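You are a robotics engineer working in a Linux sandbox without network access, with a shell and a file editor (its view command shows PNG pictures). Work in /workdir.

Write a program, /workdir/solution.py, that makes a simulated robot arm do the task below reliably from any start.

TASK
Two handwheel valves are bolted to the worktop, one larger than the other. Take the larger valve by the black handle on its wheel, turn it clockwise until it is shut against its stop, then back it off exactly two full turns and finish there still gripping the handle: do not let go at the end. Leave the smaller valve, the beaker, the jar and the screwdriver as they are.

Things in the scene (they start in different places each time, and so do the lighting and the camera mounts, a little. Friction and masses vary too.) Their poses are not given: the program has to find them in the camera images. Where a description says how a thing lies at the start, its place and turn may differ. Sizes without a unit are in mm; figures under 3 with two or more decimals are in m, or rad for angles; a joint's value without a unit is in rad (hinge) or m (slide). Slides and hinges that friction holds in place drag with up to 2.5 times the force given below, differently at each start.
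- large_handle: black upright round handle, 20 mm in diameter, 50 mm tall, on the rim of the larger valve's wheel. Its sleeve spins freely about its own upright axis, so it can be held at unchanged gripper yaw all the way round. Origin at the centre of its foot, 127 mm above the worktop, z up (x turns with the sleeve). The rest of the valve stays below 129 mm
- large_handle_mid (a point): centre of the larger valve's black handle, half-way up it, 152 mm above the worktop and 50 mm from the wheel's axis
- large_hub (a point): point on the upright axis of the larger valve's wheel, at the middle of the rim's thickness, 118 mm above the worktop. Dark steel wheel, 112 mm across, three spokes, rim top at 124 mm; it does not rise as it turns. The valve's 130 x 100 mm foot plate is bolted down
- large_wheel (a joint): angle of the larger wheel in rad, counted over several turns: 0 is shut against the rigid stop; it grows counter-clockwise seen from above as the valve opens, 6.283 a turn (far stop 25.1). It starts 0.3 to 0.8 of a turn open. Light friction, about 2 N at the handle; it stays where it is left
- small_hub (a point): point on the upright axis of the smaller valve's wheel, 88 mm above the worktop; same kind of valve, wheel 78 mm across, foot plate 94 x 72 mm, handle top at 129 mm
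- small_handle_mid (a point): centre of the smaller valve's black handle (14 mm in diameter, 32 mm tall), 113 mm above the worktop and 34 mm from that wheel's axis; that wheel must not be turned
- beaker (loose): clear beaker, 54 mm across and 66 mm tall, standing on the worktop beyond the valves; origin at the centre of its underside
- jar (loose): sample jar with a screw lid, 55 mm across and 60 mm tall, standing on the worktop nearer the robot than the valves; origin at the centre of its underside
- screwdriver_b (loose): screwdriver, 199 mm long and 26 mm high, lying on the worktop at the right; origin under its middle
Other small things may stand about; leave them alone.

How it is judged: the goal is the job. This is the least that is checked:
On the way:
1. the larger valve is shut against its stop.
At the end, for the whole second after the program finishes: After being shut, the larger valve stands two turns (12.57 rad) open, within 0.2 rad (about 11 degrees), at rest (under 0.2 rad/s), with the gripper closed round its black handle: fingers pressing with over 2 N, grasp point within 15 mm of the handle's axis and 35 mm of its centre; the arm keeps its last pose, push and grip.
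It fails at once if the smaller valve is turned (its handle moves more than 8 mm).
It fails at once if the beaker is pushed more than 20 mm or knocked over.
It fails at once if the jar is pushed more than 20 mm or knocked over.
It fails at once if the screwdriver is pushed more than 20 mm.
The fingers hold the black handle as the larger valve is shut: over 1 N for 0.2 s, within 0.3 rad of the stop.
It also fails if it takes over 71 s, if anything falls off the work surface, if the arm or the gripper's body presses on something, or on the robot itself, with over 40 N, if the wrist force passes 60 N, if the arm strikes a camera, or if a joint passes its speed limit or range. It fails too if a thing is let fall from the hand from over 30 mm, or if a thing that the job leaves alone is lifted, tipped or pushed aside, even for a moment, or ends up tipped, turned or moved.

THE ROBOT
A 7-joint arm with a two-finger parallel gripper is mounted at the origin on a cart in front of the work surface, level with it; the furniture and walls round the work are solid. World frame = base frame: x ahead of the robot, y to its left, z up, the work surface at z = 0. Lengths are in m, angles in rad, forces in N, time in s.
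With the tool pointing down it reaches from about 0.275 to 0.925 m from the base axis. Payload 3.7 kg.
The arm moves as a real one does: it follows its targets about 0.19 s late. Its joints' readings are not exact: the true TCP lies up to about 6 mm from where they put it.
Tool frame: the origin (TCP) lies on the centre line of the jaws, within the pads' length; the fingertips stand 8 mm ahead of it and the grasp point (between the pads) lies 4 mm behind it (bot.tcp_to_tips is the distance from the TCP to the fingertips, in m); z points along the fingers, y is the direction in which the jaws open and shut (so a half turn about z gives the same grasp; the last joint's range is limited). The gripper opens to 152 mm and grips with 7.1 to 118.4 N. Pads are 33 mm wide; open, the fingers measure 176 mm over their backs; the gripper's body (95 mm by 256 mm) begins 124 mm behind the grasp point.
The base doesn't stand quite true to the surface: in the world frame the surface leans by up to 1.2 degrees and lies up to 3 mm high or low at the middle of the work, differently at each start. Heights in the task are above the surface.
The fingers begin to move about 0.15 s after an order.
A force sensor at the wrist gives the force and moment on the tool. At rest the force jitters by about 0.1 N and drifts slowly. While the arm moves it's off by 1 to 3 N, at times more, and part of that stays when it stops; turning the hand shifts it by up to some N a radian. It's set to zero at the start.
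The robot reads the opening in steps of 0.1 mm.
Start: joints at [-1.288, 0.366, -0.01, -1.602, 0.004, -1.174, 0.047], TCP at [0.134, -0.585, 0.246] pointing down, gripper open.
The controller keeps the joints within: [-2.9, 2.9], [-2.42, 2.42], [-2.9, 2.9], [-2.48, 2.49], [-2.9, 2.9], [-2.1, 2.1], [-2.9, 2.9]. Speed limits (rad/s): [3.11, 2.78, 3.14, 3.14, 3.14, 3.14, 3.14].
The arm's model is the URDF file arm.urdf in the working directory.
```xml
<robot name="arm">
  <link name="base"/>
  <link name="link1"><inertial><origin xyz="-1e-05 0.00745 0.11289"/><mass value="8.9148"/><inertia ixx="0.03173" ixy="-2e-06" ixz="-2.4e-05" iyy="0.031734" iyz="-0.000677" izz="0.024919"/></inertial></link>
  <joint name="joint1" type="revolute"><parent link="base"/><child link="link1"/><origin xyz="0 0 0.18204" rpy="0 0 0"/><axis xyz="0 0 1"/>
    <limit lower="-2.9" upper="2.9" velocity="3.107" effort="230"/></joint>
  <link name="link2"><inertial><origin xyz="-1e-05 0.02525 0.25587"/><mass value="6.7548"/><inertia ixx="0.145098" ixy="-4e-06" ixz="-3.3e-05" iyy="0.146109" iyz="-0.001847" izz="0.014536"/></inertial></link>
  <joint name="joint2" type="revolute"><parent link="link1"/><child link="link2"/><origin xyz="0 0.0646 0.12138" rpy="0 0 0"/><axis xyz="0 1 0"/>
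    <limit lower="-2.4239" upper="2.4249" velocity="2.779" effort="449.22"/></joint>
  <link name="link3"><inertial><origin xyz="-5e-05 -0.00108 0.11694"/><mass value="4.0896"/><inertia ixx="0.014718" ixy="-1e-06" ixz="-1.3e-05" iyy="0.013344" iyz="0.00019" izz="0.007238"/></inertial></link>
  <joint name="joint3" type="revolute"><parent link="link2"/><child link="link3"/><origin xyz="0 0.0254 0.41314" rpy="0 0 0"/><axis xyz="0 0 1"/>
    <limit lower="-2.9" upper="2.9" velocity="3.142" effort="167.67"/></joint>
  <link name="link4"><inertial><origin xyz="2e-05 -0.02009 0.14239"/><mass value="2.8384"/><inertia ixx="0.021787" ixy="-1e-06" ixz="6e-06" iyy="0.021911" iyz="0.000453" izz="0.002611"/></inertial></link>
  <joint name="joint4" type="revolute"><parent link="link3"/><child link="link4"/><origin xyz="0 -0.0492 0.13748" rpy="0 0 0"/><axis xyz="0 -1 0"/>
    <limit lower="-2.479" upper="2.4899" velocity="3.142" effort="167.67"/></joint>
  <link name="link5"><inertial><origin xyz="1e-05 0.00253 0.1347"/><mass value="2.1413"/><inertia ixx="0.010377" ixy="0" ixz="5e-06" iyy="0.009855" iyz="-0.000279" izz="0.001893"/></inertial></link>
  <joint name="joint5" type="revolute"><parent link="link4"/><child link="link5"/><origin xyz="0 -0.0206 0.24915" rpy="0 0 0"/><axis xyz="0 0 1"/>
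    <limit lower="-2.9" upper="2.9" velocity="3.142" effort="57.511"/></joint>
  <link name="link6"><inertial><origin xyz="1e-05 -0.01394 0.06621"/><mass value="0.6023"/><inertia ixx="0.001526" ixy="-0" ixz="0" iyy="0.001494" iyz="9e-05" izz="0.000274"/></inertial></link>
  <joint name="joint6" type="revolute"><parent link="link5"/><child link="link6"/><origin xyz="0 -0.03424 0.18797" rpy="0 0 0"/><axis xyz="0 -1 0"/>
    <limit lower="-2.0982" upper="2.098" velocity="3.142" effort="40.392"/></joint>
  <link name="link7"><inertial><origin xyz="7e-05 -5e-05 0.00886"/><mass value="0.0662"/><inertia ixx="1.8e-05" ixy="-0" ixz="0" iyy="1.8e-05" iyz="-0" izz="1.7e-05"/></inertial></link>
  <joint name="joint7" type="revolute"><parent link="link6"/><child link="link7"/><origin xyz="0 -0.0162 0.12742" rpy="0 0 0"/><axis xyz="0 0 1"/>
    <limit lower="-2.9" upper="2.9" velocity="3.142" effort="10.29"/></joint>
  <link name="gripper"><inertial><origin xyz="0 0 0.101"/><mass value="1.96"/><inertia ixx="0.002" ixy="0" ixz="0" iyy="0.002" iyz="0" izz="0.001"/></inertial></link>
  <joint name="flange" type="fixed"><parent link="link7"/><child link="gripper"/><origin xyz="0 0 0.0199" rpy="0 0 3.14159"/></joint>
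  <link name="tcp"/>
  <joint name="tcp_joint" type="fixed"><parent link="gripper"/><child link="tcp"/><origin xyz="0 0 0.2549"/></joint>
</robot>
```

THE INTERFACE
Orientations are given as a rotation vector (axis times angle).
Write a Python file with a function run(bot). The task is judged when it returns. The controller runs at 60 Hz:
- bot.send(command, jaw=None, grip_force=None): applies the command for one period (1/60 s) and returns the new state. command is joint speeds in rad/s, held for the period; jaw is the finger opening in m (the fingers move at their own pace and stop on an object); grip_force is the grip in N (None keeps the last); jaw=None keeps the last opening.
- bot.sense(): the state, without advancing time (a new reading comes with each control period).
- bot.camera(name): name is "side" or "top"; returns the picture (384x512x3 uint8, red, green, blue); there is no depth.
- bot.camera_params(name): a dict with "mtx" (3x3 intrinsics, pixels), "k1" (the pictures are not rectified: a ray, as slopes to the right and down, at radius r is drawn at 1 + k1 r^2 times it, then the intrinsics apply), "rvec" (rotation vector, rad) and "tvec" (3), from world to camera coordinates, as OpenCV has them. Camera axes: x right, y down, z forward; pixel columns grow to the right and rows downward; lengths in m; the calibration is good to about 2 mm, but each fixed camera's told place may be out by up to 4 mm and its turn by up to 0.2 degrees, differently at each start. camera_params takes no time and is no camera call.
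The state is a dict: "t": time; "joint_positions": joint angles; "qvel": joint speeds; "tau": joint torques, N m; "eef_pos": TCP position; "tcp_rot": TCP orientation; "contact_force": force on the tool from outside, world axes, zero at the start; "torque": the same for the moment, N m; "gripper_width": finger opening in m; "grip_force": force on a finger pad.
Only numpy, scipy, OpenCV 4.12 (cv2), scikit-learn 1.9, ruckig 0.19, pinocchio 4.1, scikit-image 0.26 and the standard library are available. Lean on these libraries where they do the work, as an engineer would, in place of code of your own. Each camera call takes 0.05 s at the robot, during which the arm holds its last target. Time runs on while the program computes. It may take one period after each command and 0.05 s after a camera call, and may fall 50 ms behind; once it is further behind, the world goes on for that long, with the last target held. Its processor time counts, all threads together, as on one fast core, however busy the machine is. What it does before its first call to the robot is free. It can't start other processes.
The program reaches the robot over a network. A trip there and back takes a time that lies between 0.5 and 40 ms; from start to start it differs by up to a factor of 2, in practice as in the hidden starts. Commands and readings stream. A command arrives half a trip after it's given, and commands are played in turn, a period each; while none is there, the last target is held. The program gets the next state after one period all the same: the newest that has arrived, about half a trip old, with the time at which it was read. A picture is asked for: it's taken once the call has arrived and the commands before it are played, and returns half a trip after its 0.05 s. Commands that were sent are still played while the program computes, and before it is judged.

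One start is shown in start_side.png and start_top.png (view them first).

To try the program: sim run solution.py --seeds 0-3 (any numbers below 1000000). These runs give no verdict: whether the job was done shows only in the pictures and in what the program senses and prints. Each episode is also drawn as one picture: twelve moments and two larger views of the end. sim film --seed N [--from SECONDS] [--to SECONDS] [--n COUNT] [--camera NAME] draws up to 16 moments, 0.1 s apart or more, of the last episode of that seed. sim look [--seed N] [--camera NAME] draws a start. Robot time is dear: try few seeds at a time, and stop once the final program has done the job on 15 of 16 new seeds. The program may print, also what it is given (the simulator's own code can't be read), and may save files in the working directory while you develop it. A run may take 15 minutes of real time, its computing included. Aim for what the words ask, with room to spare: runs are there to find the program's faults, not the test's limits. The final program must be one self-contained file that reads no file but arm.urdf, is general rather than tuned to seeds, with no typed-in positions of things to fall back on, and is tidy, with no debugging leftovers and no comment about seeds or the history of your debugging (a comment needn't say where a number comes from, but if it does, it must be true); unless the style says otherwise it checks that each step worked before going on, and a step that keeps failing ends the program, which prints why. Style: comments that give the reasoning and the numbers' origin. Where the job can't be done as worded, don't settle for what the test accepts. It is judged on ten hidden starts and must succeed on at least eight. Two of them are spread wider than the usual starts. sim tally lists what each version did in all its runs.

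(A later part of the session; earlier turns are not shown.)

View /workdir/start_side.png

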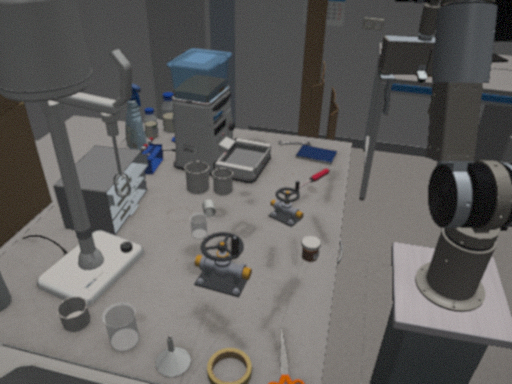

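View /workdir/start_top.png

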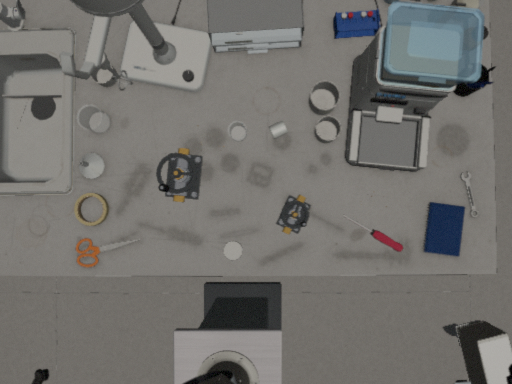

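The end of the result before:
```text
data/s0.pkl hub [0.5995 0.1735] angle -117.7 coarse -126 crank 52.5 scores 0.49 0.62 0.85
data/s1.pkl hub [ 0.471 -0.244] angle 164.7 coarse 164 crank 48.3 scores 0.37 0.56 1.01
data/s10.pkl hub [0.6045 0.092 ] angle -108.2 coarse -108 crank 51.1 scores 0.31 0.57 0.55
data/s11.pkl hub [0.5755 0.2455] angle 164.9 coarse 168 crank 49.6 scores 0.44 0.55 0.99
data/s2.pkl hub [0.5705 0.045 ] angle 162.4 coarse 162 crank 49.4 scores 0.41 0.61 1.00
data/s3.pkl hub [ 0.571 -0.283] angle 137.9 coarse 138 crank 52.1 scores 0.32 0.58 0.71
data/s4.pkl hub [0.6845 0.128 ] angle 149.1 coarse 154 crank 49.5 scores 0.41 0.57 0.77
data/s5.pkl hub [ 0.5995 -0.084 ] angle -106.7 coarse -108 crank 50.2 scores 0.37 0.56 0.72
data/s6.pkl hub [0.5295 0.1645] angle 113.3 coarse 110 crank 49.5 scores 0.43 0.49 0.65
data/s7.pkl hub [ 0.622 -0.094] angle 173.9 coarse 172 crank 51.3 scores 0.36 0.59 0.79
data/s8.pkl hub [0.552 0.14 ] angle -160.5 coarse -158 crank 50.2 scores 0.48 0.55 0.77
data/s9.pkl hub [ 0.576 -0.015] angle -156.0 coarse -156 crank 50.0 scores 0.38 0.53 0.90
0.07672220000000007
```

```bash
cd /workdir; cat solution.py wrap.txt > dev.py; sim run dev.py --seeds 3-4
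```

```text
seed 3: ran (48.53 s, 0.14 s of it while the program computed)
  peaks (forces smoothed over 0.04 s; joint_speed as a share of its limit): {'wrist_N': 35.79, 'joint_speed': 0.2}
  printed:
    hub [ 0.571 -0.283] angle 137.9 coarse 138 crank 52.1 scores 0.32 0.58 0.71
    True 2.7
    True 6.0167
    gripped 10.2167
    turn 16.5167
    stop 26.0
    logs/96343024.pkl
seed 4: ran (25.26 s, 0.08 s of it while the program computed)
  peaks (forces smoothed over 0.04 s; joint_speed as a share of its limit): {'wrist_N': 43.09, 'joint_speed': 0.18}
  printed:
    hub [0.6845 0.128 ] angle 149.1 coarse 154 crank 49.5 scores 0.41 0.57 0.77
    True 4.1667
    True 7.4833
    gripped 11.6833
    turn 17.9833
    stop 19.1333
    logs/94568663.pkl
seed 3 drawn, picture: /workdir/pics/film_14_3.png
seed 4 drawn, picture: /workdir/pics/film_14_4.png
2 run
```

```bash
cd /workdir; cat > plot.py <<'E'
import pickle,sys,cv2,numpy as np,pinocchio as pin
m=pin.buildModelFromUrdf('arm.urdf');D=m.createData();fr=m.getFrameId('tcp')
def load(f):
    L=pickle.load(open(f,'rb'))[0]; d={k:np.array([l[k] for l in L]) for k in L[0]}
    q=d['joint_positions'][0]+np.cumsum(d['cmd'],0)/60; P=[]
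    for a in q: pin.framesForwardKinematics(m,D,a);P.append(D.oMf[fr].translation.copy())
    d['P']=np.array(P); return d
def panel(t,Y,name,W=1600,H=230):
    im=np.full((H,W,3),255,np.uint8);Y=Y.reshape(len(t),-1);lo,hi=Y.min(),Y.max()+1e-9
    X=lambda a:60+(a-t[0])/(t[-1]-t[0])*(W-70);Z=lambda a:H-15-(a-lo)/(hi-lo)*(H-30)
    for a in np.arange(np.ceil(t[0]),t[-1]):
        cv2.line(im,(int(X(a)),0),(int(X(a)),H),(225,)*3);cv2.putText(im,'%d'%a,(int(X(a)),H-2),0,.35,(0,0,0))
    st=10**np.floor(np.log10((hi-lo)/2)); st*=2 if (hi-lo)/st>10 else 1
    for a in np.arange(np.ceil(lo/st),hi/st)*st:
        cv2.line(im,(60,int(Z(a))),(W,int(Z(a))),(225 if abs(a)>1e-9 else 120,)*3);cv2.putText(im,'%.3g'%a,(5,int(Z(a))),0,.4,(0,0,0))
    for y,c in zip(Y.T,[(0,0,220),(0,160,0),(220,0,0)]):cv2.polylines(im,[np.c_[X(t),Z(y)].astype(np.int32)],False,c,1,cv2.LINE_AA)
    cv2.putText(im,name,(70,14),0,.5,(0,0,0));return im
if __name__=='__main__':
    out=[]
    for f in sys.argv[2:]:
        d=load('logs/%s.pkl'%f);k=d['t']>float(sys.argv[1]);d={a:b[k] for a,b in d.items()};t=d['t']
        out+=[panel(t,d['contact_force'],f+' F'),panel(t,d['torque'],'M'),panel(t,1e3*(d['eef_pos']-d['eef_pos'][0]),'pos',H=160),panel(t,np.c_[d['gripper_width']*1e3,d['grip_force']],'grip',H=140)]
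    cv2.imwrite('m.png',np.vstack(out))
E
python3 plot.py 7.5 96343024 94568663
```

View /workdir/m.png

View /workdir/pics/film_14_4.png

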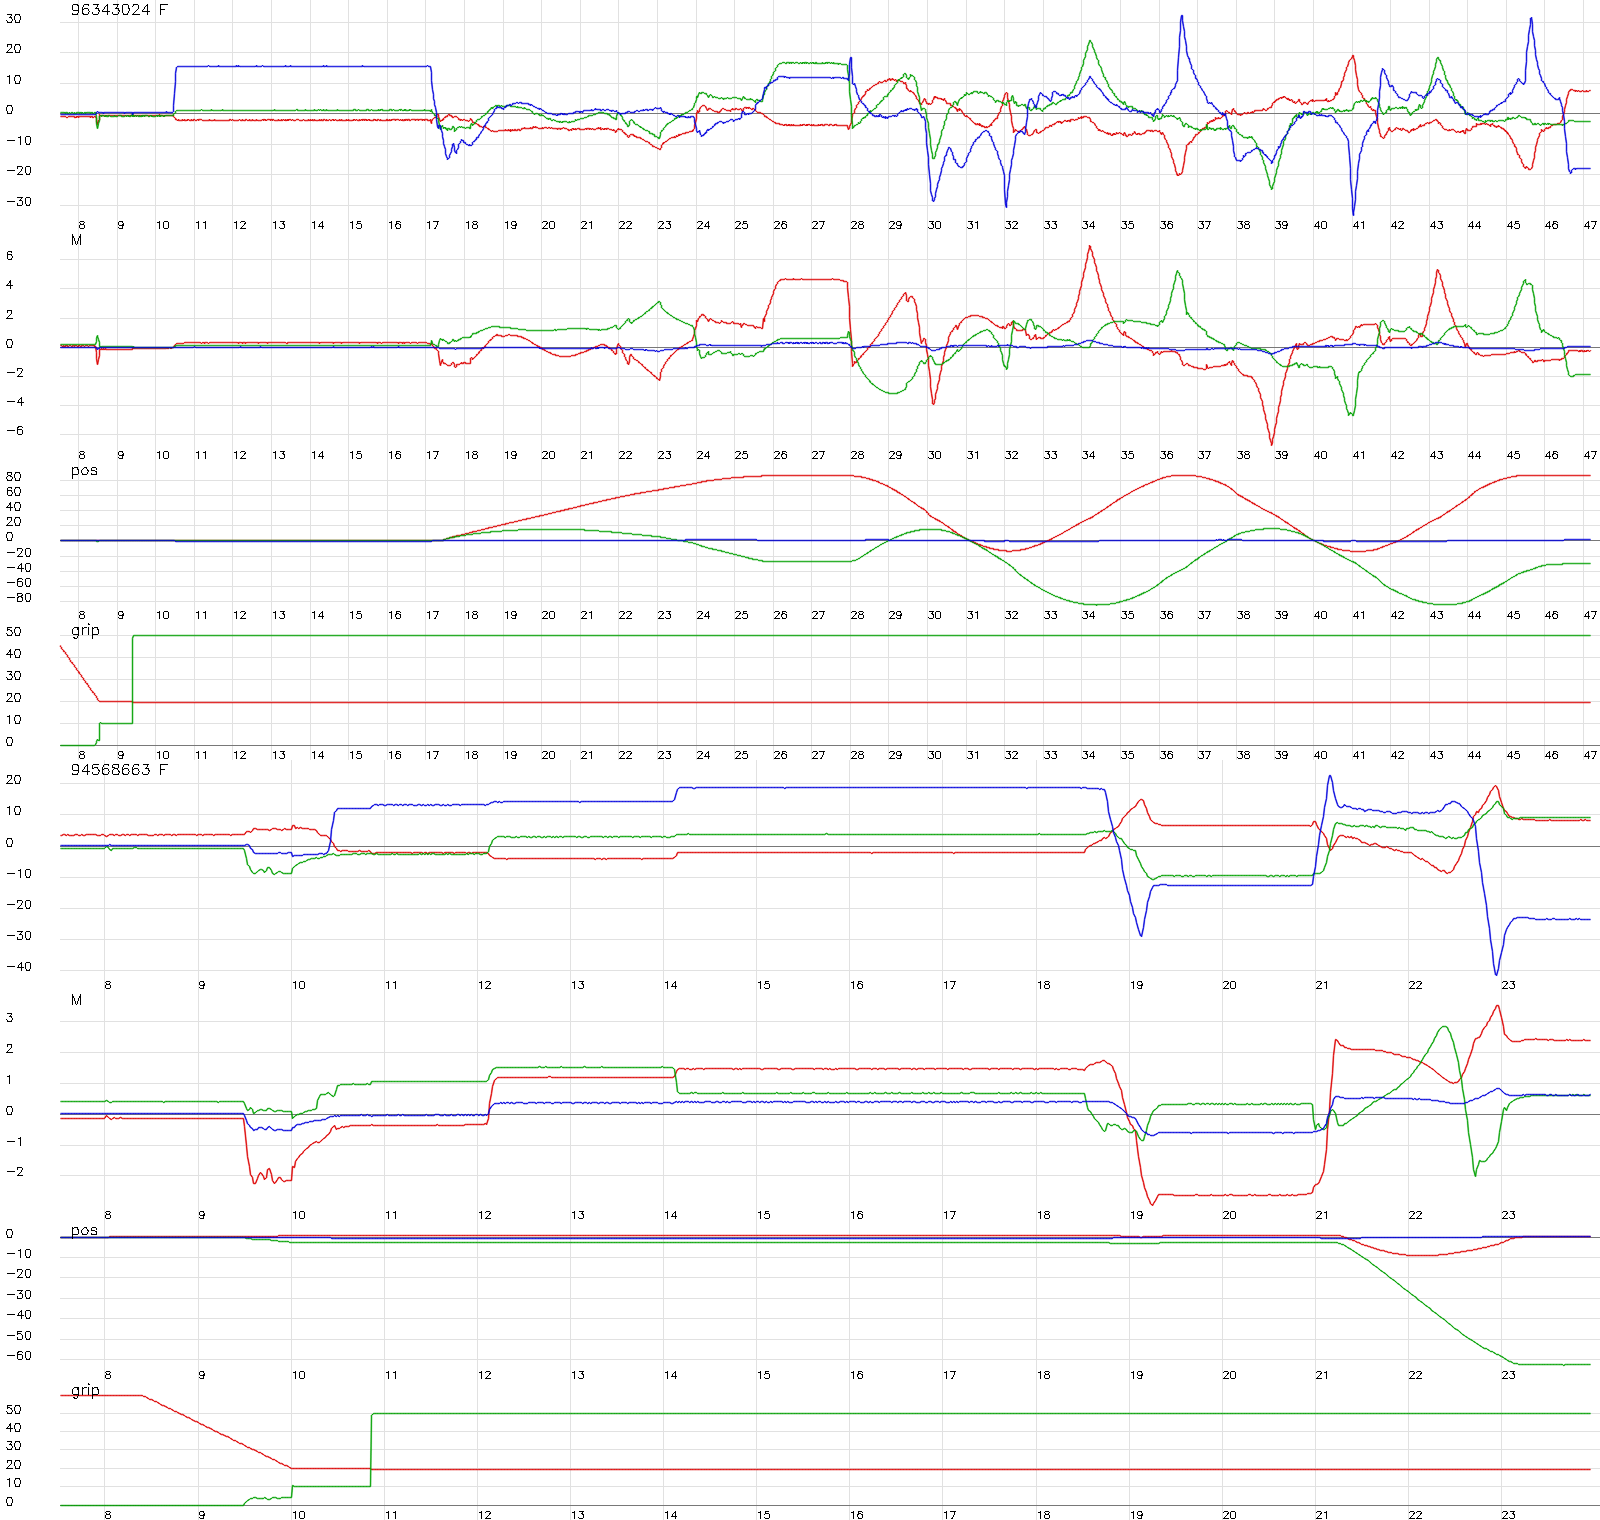

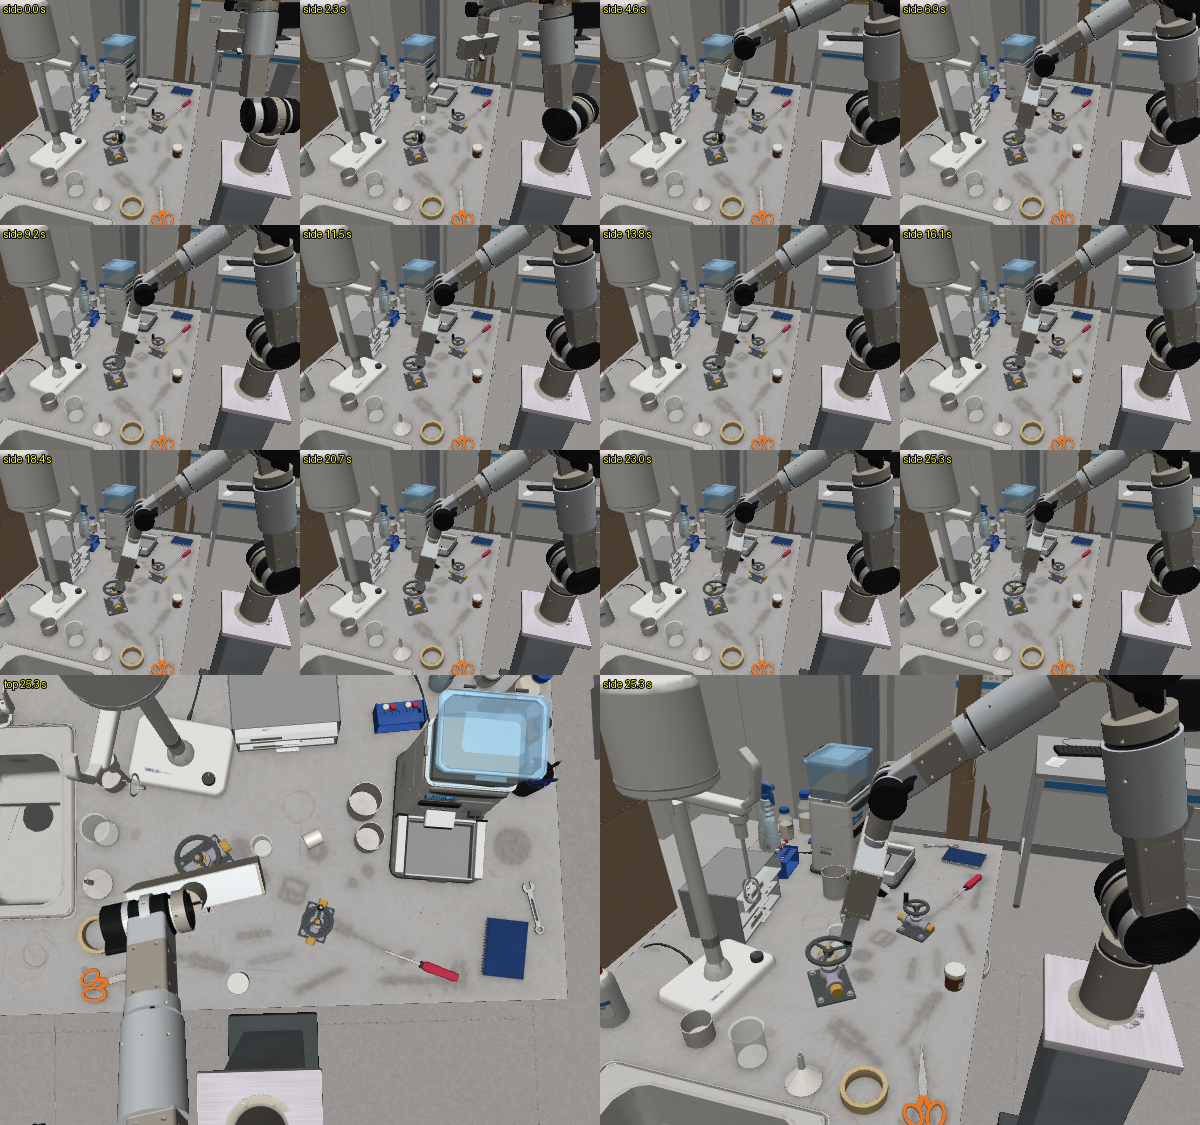

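```bash
cd /workdir; cat > p2.py <<'E'
from plot import *
d=load('logs/%s.pkl'%sys.argv[2]);q=d['joint_positions'][0]+np.cumsum(d['cmd'],0)/60
k=np.where(d['t']>float(sys.argv[1]))[0];t=d['t'][k];n=int(sys.argv[3])
e=1e3*(d['joint_positions'][k]-q[k-n])
cv2.imwrite('m.png',np.vstack([panel(t,d['contact_force'][k],'F'),panel(t,e[:,[0,1,3]],'err 1 2 4'),panel(t,e[:,[2,4,5]],'err 3 5 6'),panel(t,d['qvel'][k][:,[0,1,3]],'v 1 2 4'),panel(t,d['cmd'][k][:,[0,1,3]],'cmd 1 2 4'),panel(t,1e3*(d['eef_pos'][k]-d['P'][k-n]),'perr'),panel(t,(d['tau'][k]-np.array([pin.computeGeneralizedGravity(m,D,a).copy() for a in d['joint_positions'][k]]))[:,[0,1,3]],'tau')]))
E
python3 p2.py 2.5 96343024 11
```

View /workdir/m.png

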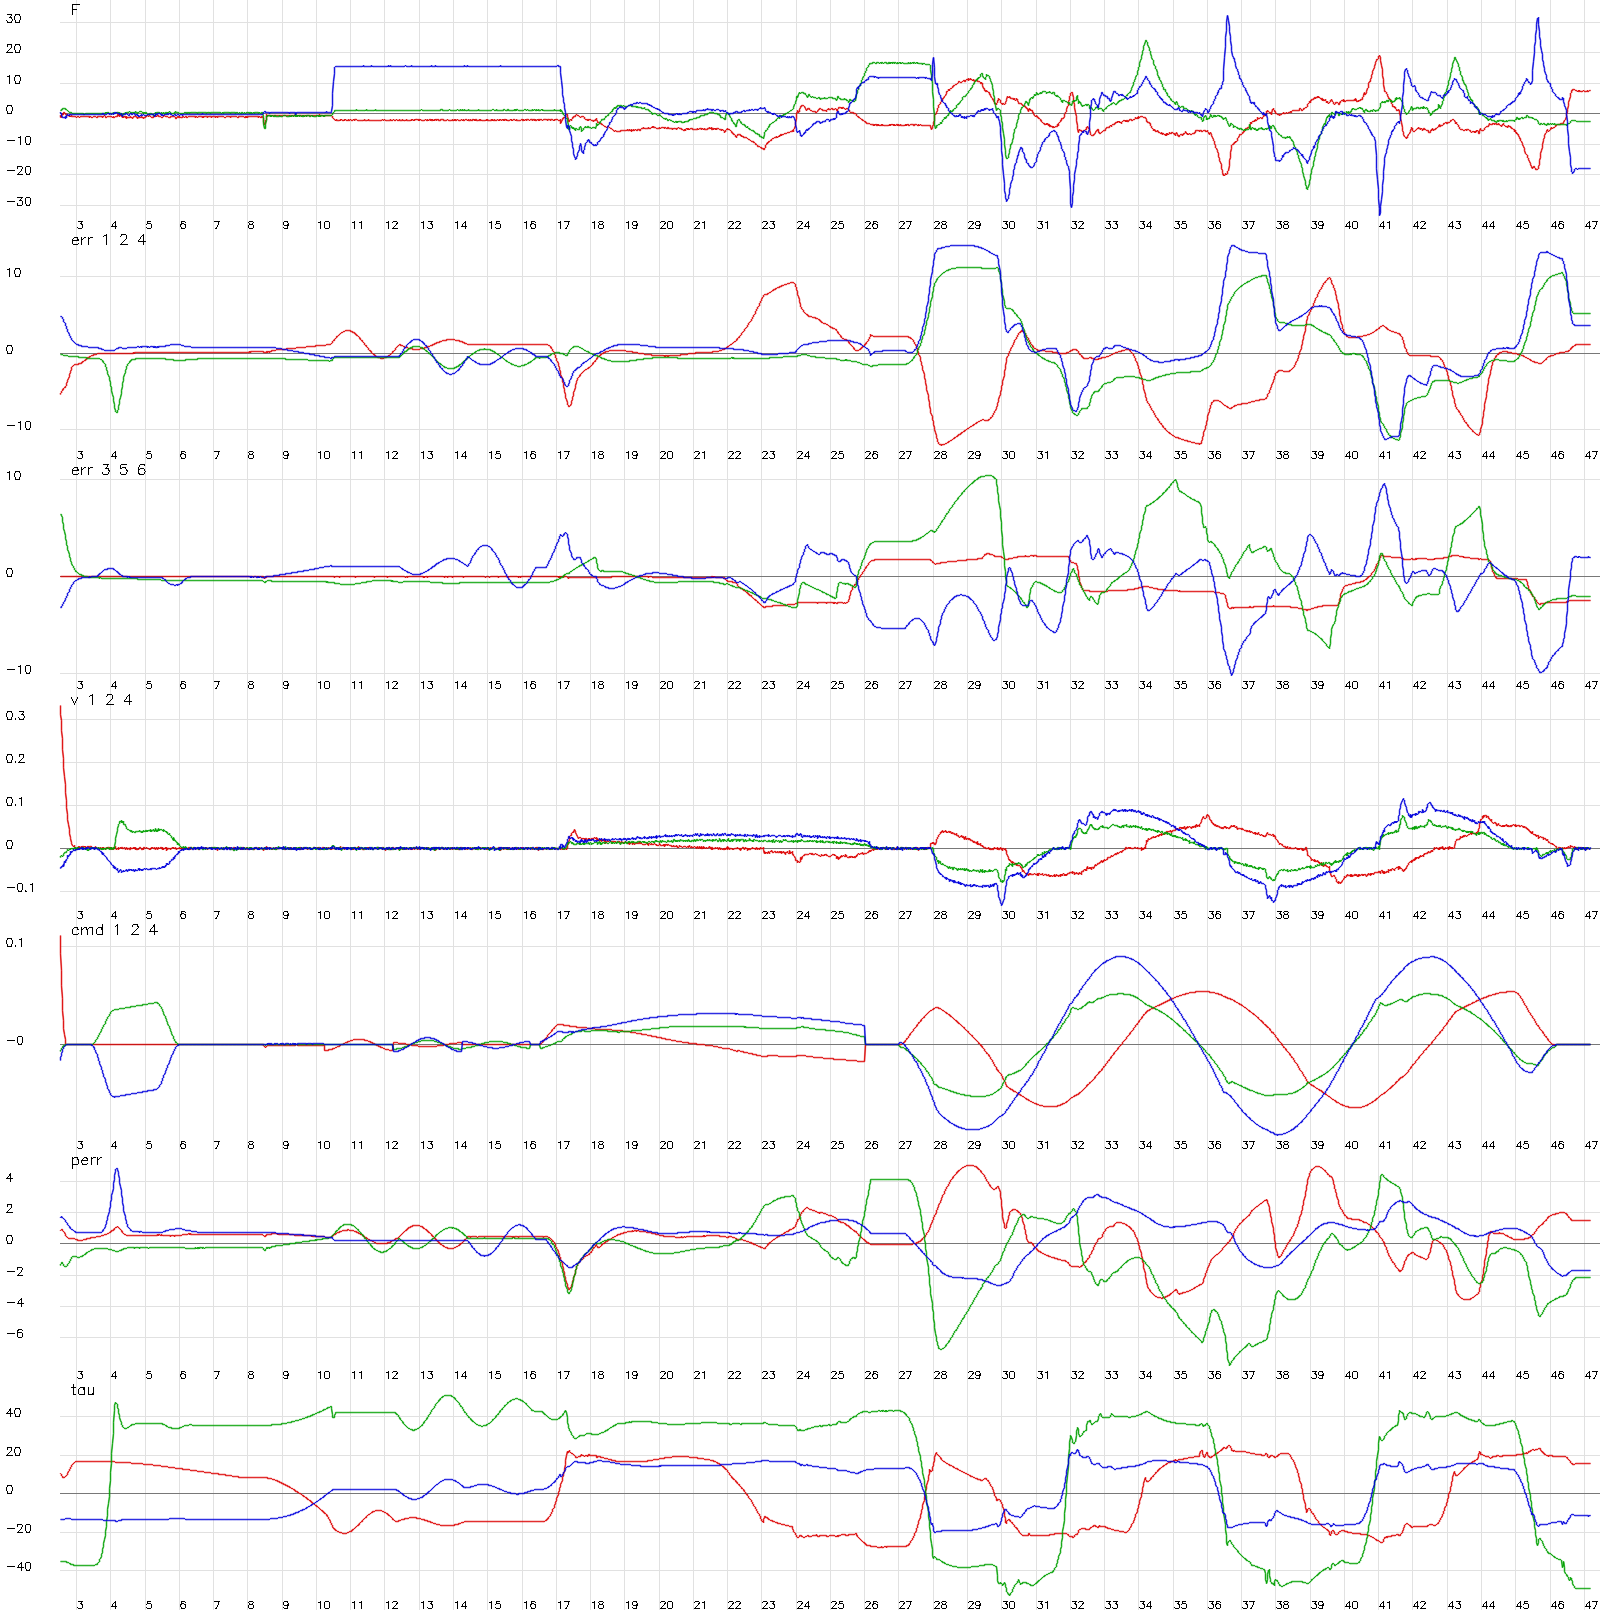

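```bash
cd /workdir; cat > p3.py <<'E'
from plot import *
from scipy.signal import lfilter
np.set_printoptions(precision=3,suppress=True,linewidth=150)
d=load('logs/96343024.pkl');q0=d['joint_positions'][0];q=np.cumsum(d['cmd'],0)/60;t=d['t'];Q=d['joint_positions']-q0
T=d['tau']-np.array([pin.computeGeneralizedGravity(m,D,a).copy() for a in d['joint_positions']])
k=(t>10.8)&(t<16.8)
print('noise',Q[k].std(0)*1e3,d['qvel'][k].std(0),np.diff(T[(t>6.5)&(t<7.5)],axis=0).std(0))
def filt(n,tau,o):
    x=np.array([np.interp(np.arange(len(q))-n,np.arange(len(q)),c) for c in q.T]).T;a=np.exp(-1/60/max(tau,1e-5))
    for _ in range(o):x=lfilter([1-a],[1,-a],x,axis=0)
    return x
res=[]
for o in (1,2):
 for n in np.arange(0,15,.5):
  for tau in np.arange(0,.2,.01):
    x=filt(n,tau,o);r=0;K=[]
    for j in (0,1,3,4,5,6):
        e=x[:,j]-Q[k,j].mean();A=np.c_[e,np.gradient(e)*60,np.cumsum(e*k)/60,e*0+1,t][k];c=np.linalg.lstsq(A,T[k,j],rcond=None)[0];r+=np.std(A@c-T[k,j])/T[k,j].std();K.append(c[:3])
    res.append((r,o,n,tau,np.array(K)))
res.sort(key=lambda a:a[0])
for r in res[:4]:print(r)
_,o,n,tau,K=res[0];x=filt(n,tau,o);out=[panel(t,np.c_[np.linalg.norm(d['contact_force'],axis=1)],'F')]
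for j,c in zip((0,1,3,4,5,6),K):
    e=x[:,j]-Q[:,j];out.append(panel(t,np.c_[T[:,j],T[:,j]-c[0]*e,np.clip(d['qvel'][:,j]*10,-1,1)*T[:,j].max()],'tau I v %d'%(j+1)))
cv2.imwrite('m.png',np.vstack(out))
E
python3 p3.py
```

View /workdir/m.png

```text
noise [0.004 0.004 0.004 0.004 0.004 0.004 0.007] [0.002 0.002 0.002 0.001 0.001 0.002 0.001] [0.011 0.008 0.01  0.011 0.011 0.009 0.011]
(np.float64(0.13704002515699515), 2, np.float64(3.5), np.float64(0.07), array([[3282.739,  344.003,    2.344],
       [6398.854,  505.423,   13.202],
       [2385.976,  125.247,    4.417],
       [ 816.767,   22.29 ,    4.757],
       [ 574.665,   17.378,    3.848],
       [ 397.845,    3.673,    4.184]]))
(np.float64(0.13935112249385181), 2, np.float64(3.0), np.float64(0.08), array([[3289.689,  385.494,   11.342],
       [6429.341,  580.345,   14.811],
       [2401.368,  151.334,    1.569],
       [ 824.196,   30.833,    1.35 ],
       [ 579.418,   22.971,    0.966],
       [ 402.173,    7.732,    2.133]]))
(np.float64(0.14005303905472882), 2, np.float64(3.0), np.float64(0.07), array([[3306.162,  316.521,   -0.633],
       [6434.845,  450.707,    8.274],
       [2393.371,  105.142,    4.546],
       [ 817.923,   15.61 ,    5.172],
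       [ 575.476,   12.559,    3.987],
       [ 397.845,    0.37 ,    4.24 ]]))
(np.float64(0.1405541650659549), 2, np.float64(3.5), np.float64(0.08), array([[3261.239,  411.81 ,   11.357],
       [6383.327,  635.209,   20.889],
       [2390.923,  171.642,    1.685],
       [ 821.951,   37.621,    1.324],
       [ 577.889,   27.932,    1.169],
       [ 401.645,   11.134,    2.422]]))
```

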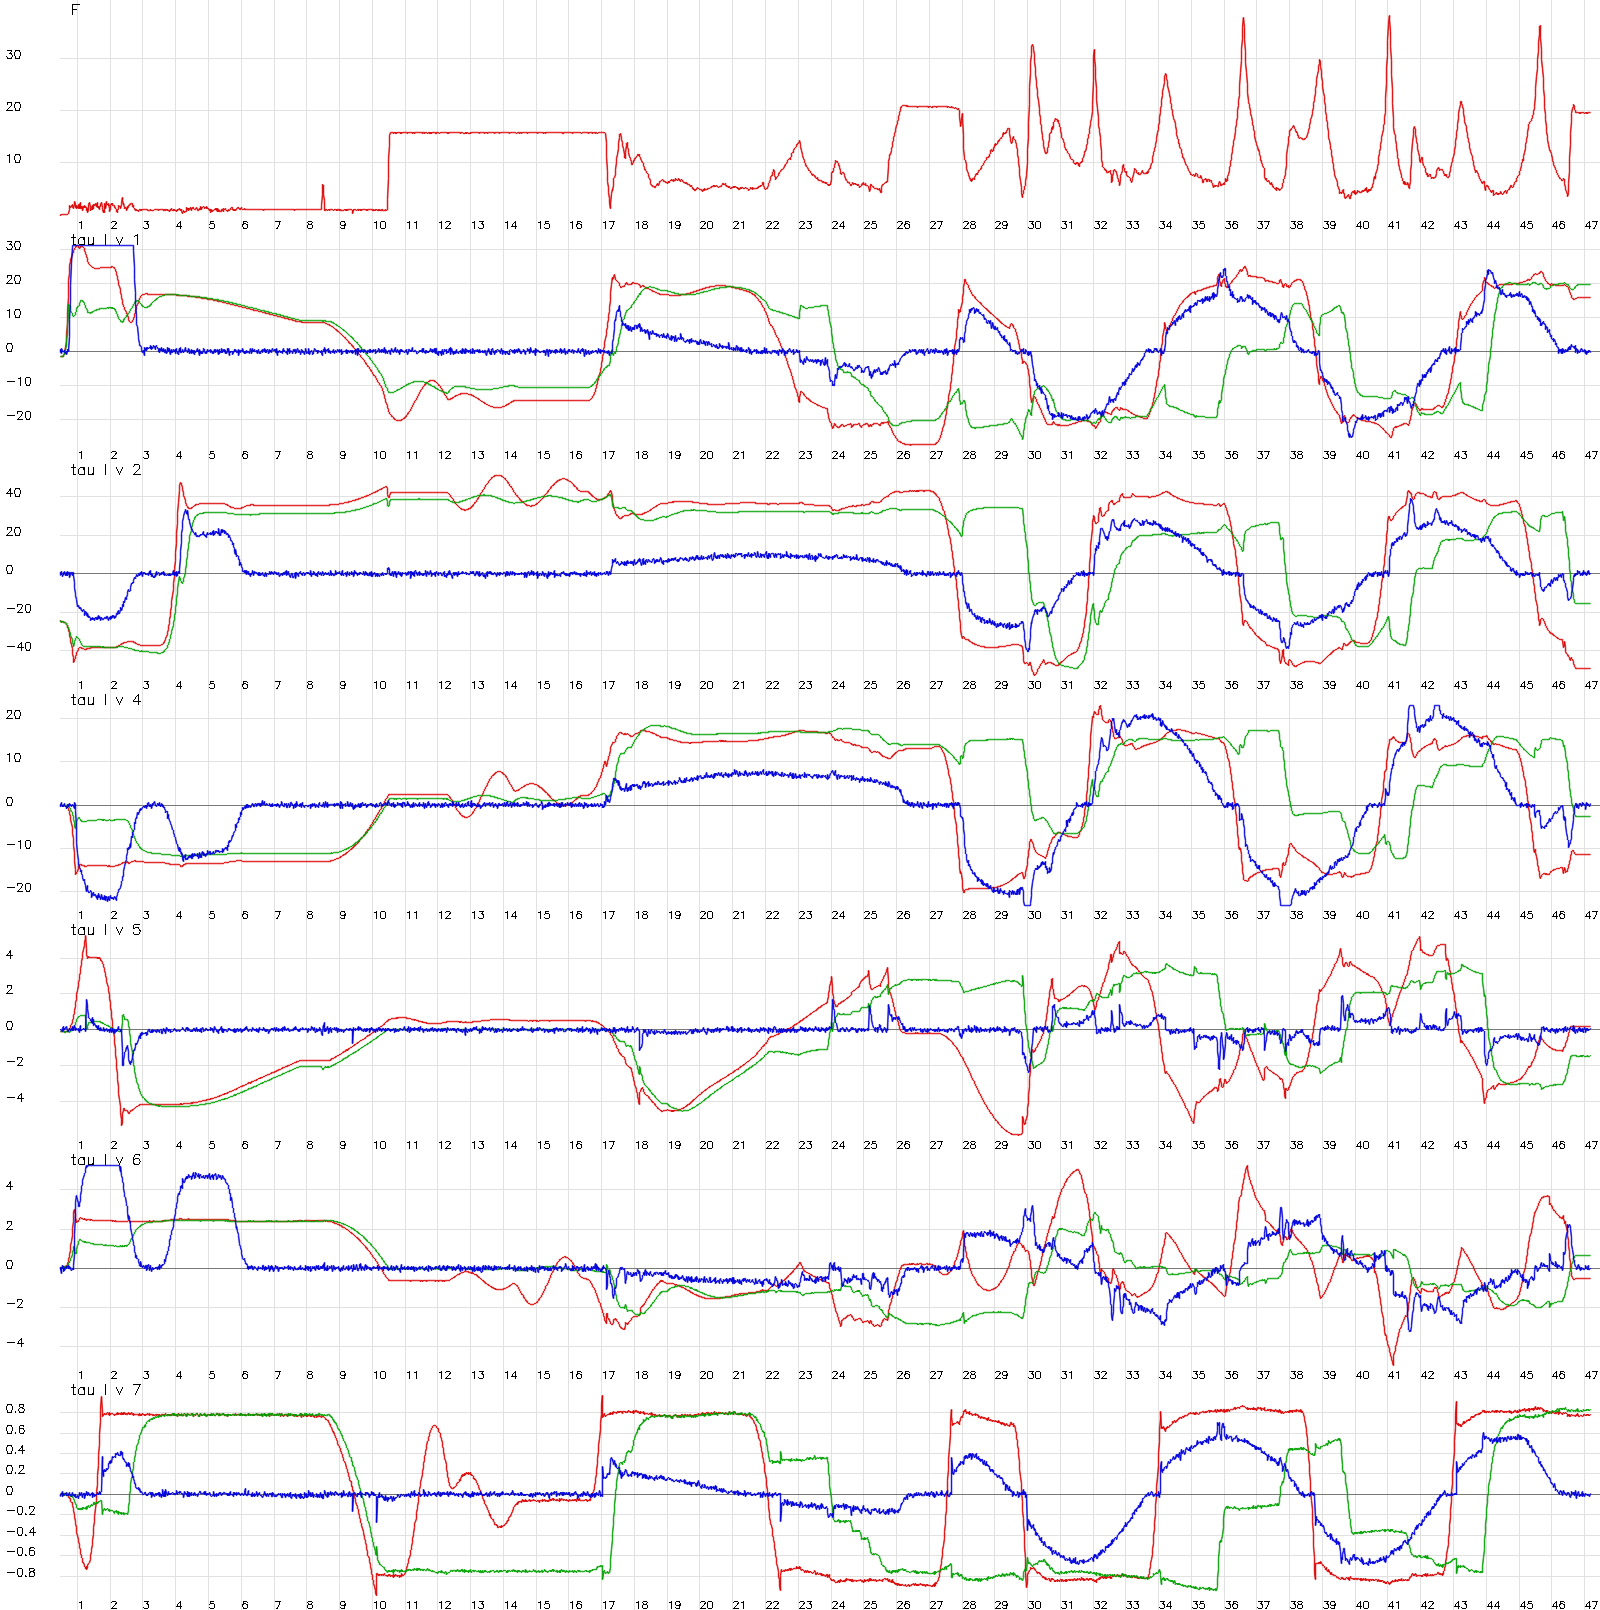

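```bash
cd /workdir; cat > p4.py <<'E'
from plot import *
from scipy.signal import lfilter,savgol_filter as sg
np.set_printoptions(precision=3,suppress=True,linewidth=150)
for f in ('94568663','96343024'):
  d=load('logs/%s.pkl'%f);q0=d['joint_positions'][0];q=np.cumsum(d['cmd'],0)/60;t=d['t'];Q=d['joint_positions']-q0
  T=d['tau']-np.array([pin.computeGeneralizedGravity(m,D,a).copy() for a in d['joint_positions']])
  i0=np.argmax(d['grip_force']>0)-20;W=np.c_[d['contact_force'],d['torque']];W-=W[i0]
  ext=np.array([pin.computeFrameJacobian(m,D,a,m.getFrameId('gripper'),pin.LOCAL_WORLD_ALIGNED).T@w for a,w in zip(d['joint_positions'],W)]);ext[:i0]=0
  V=sg(Q,7,2,deriv=1,axis=0)*60
  for s in(1,-1):print('fric',s,np.array([np.median((T+ext)[(s*V[:,j]>.004)&(s*V[:,j]<.12),j]) for j in range(7)]))
  def filt(n,tau,o=2):
    x=np.array([np.interp(np.arange(len(q))-n,np.arange(len(q)),c) for c in q.T]).T;a=np.exp(-1/60/max(tau,1e-5))
    for _ in range(o):x=lfilter([1-a],[1,-a],x,axis=0)
    return x
  k=(np.linalg.norm(W[:,:3],axis=1)>13);k=k[6:]&k[:-6];res=[]
  for n in np.arange(1,8,.5):
   for tau in np.arange(.05,.1,.005):
    x=filt(n,tau);r=0;K=[]
    for j in range(7):
        A=np.c_[x[:,j]-Q[:,j],np.gradient(x[:,j])*60,-np.gradient(Q[:,j])*60];A=(A[6:]-A[:-6])[k];b=(T[6:,j]-T[:-6,j])[k];c=np.linalg.lstsq(A,b,rcond=None)[0];e=np.std(A@c-b)/b.std();r+=e;K.append(np.r_[c,e])
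    res.append((r,n,tau,np.array(K)))
  res.sort(key=lambda a:a[0]);print(res[0])
  dz=(d['eef_pos'][6:]-d['eef_pos'][:-6])[i0+100:];dF=(W[6:]-W[:-6])[i0+100:]
  print('z compl mm/N',np.linalg.lstsq(np.c_[dF[:,:3],dz[:,:2]*1e3],dz[:,2]*1e3,rcond=None)[0])
  A=np.vstack([-pin.skew(a[:3]) for a in dF]);R=cv2.Rodrigues(d['tcp_rot'][-1])[0];print('lever',R.T@np.linalg.lstsq(A,dF[:,3:].ravel(),rcond=None)[0])
_,n,tau,K=res[0];x=filt(n,tau);I=T-K[:,0]*(x-Q)-K[:,1]*np.gradient(x,axis=0)*60+K[:,2]*np.gradient(Q,axis=0)*60
cv2.imwrite('m.png',np.vstack([panel(t,W[:,:3].clip(-12,12),'F'),panel(t,I[:,[0,1,3]],'I124'),panel(t,I[:,[2,4,5]],'I356'),panel(t,I[:,6],'I7'),panel(t,ext[:,[0,1,3]].clip(-10,10),'ext124'),panel(t,ext[:,[2,4,5]].clip(-5,5),'ext356')]))
E
python3 p4.py 2>/dev/null
```

View /workdir/m.png

```text
fric 1 [16.645 38.014    nan 13.532  4.298  2.593  0.785]
fric -1 [-18.259 -36.205     nan -13.104  -4.213  -2.375  -0.811]
(np.float64(1.600176047559724), np.float64(3.5), np.float64(0.07499999999999998), array([[3290.259,  383.852,  357.632,    0.098],
       [6463.54 ,  636.788,  604.723,    0.077],
       [  11.776,    0.   ,    1.024,    0.998],
       [2367.367,  149.319,  131.328,    0.063],
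       [ 807.867,   27.79 ,   19.601,    0.154],
       [ 562.378,   17.634,   15.288,    0.12 ],
       [ 399.084,    7.514,    4.729,    0.091]]))
z compl mm/N [-0.004 -0.    -0.014 -0.017 -0.004]
lever [ 0.004 -0.     0.281]
fric 1 [17.112 36.614 10.038 13.116  4.245  2.514  0.78 ]
fric -1 [-18.269 -38.676 -10.426 -13.421  -4.224  -2.746  -0.809]
(np.float64(1.830471045330624), np.float64(3.5), np.float64(0.08499999999999999), array([[3062.351,  480.162,  370.021,    0.159],
       [6544.156,  843.158,  590.849,    0.294],
       [2167.33 ,    0.   ,   97.581,    0.554],
       [2312.69 ,  229.526,  124.462,    0.244],
       [ 688.375,  159.584,   14.431,    0.224],
       [ 557.436,   20.903,   14.184,    0.259],
       [ 402.293,   14.618,    4.301,    0.097]]))
z compl mm/N [ 0.001  0.001 -0.013  0.016  0.007]
lever [-0.007 -0.002  0.27 ]
```

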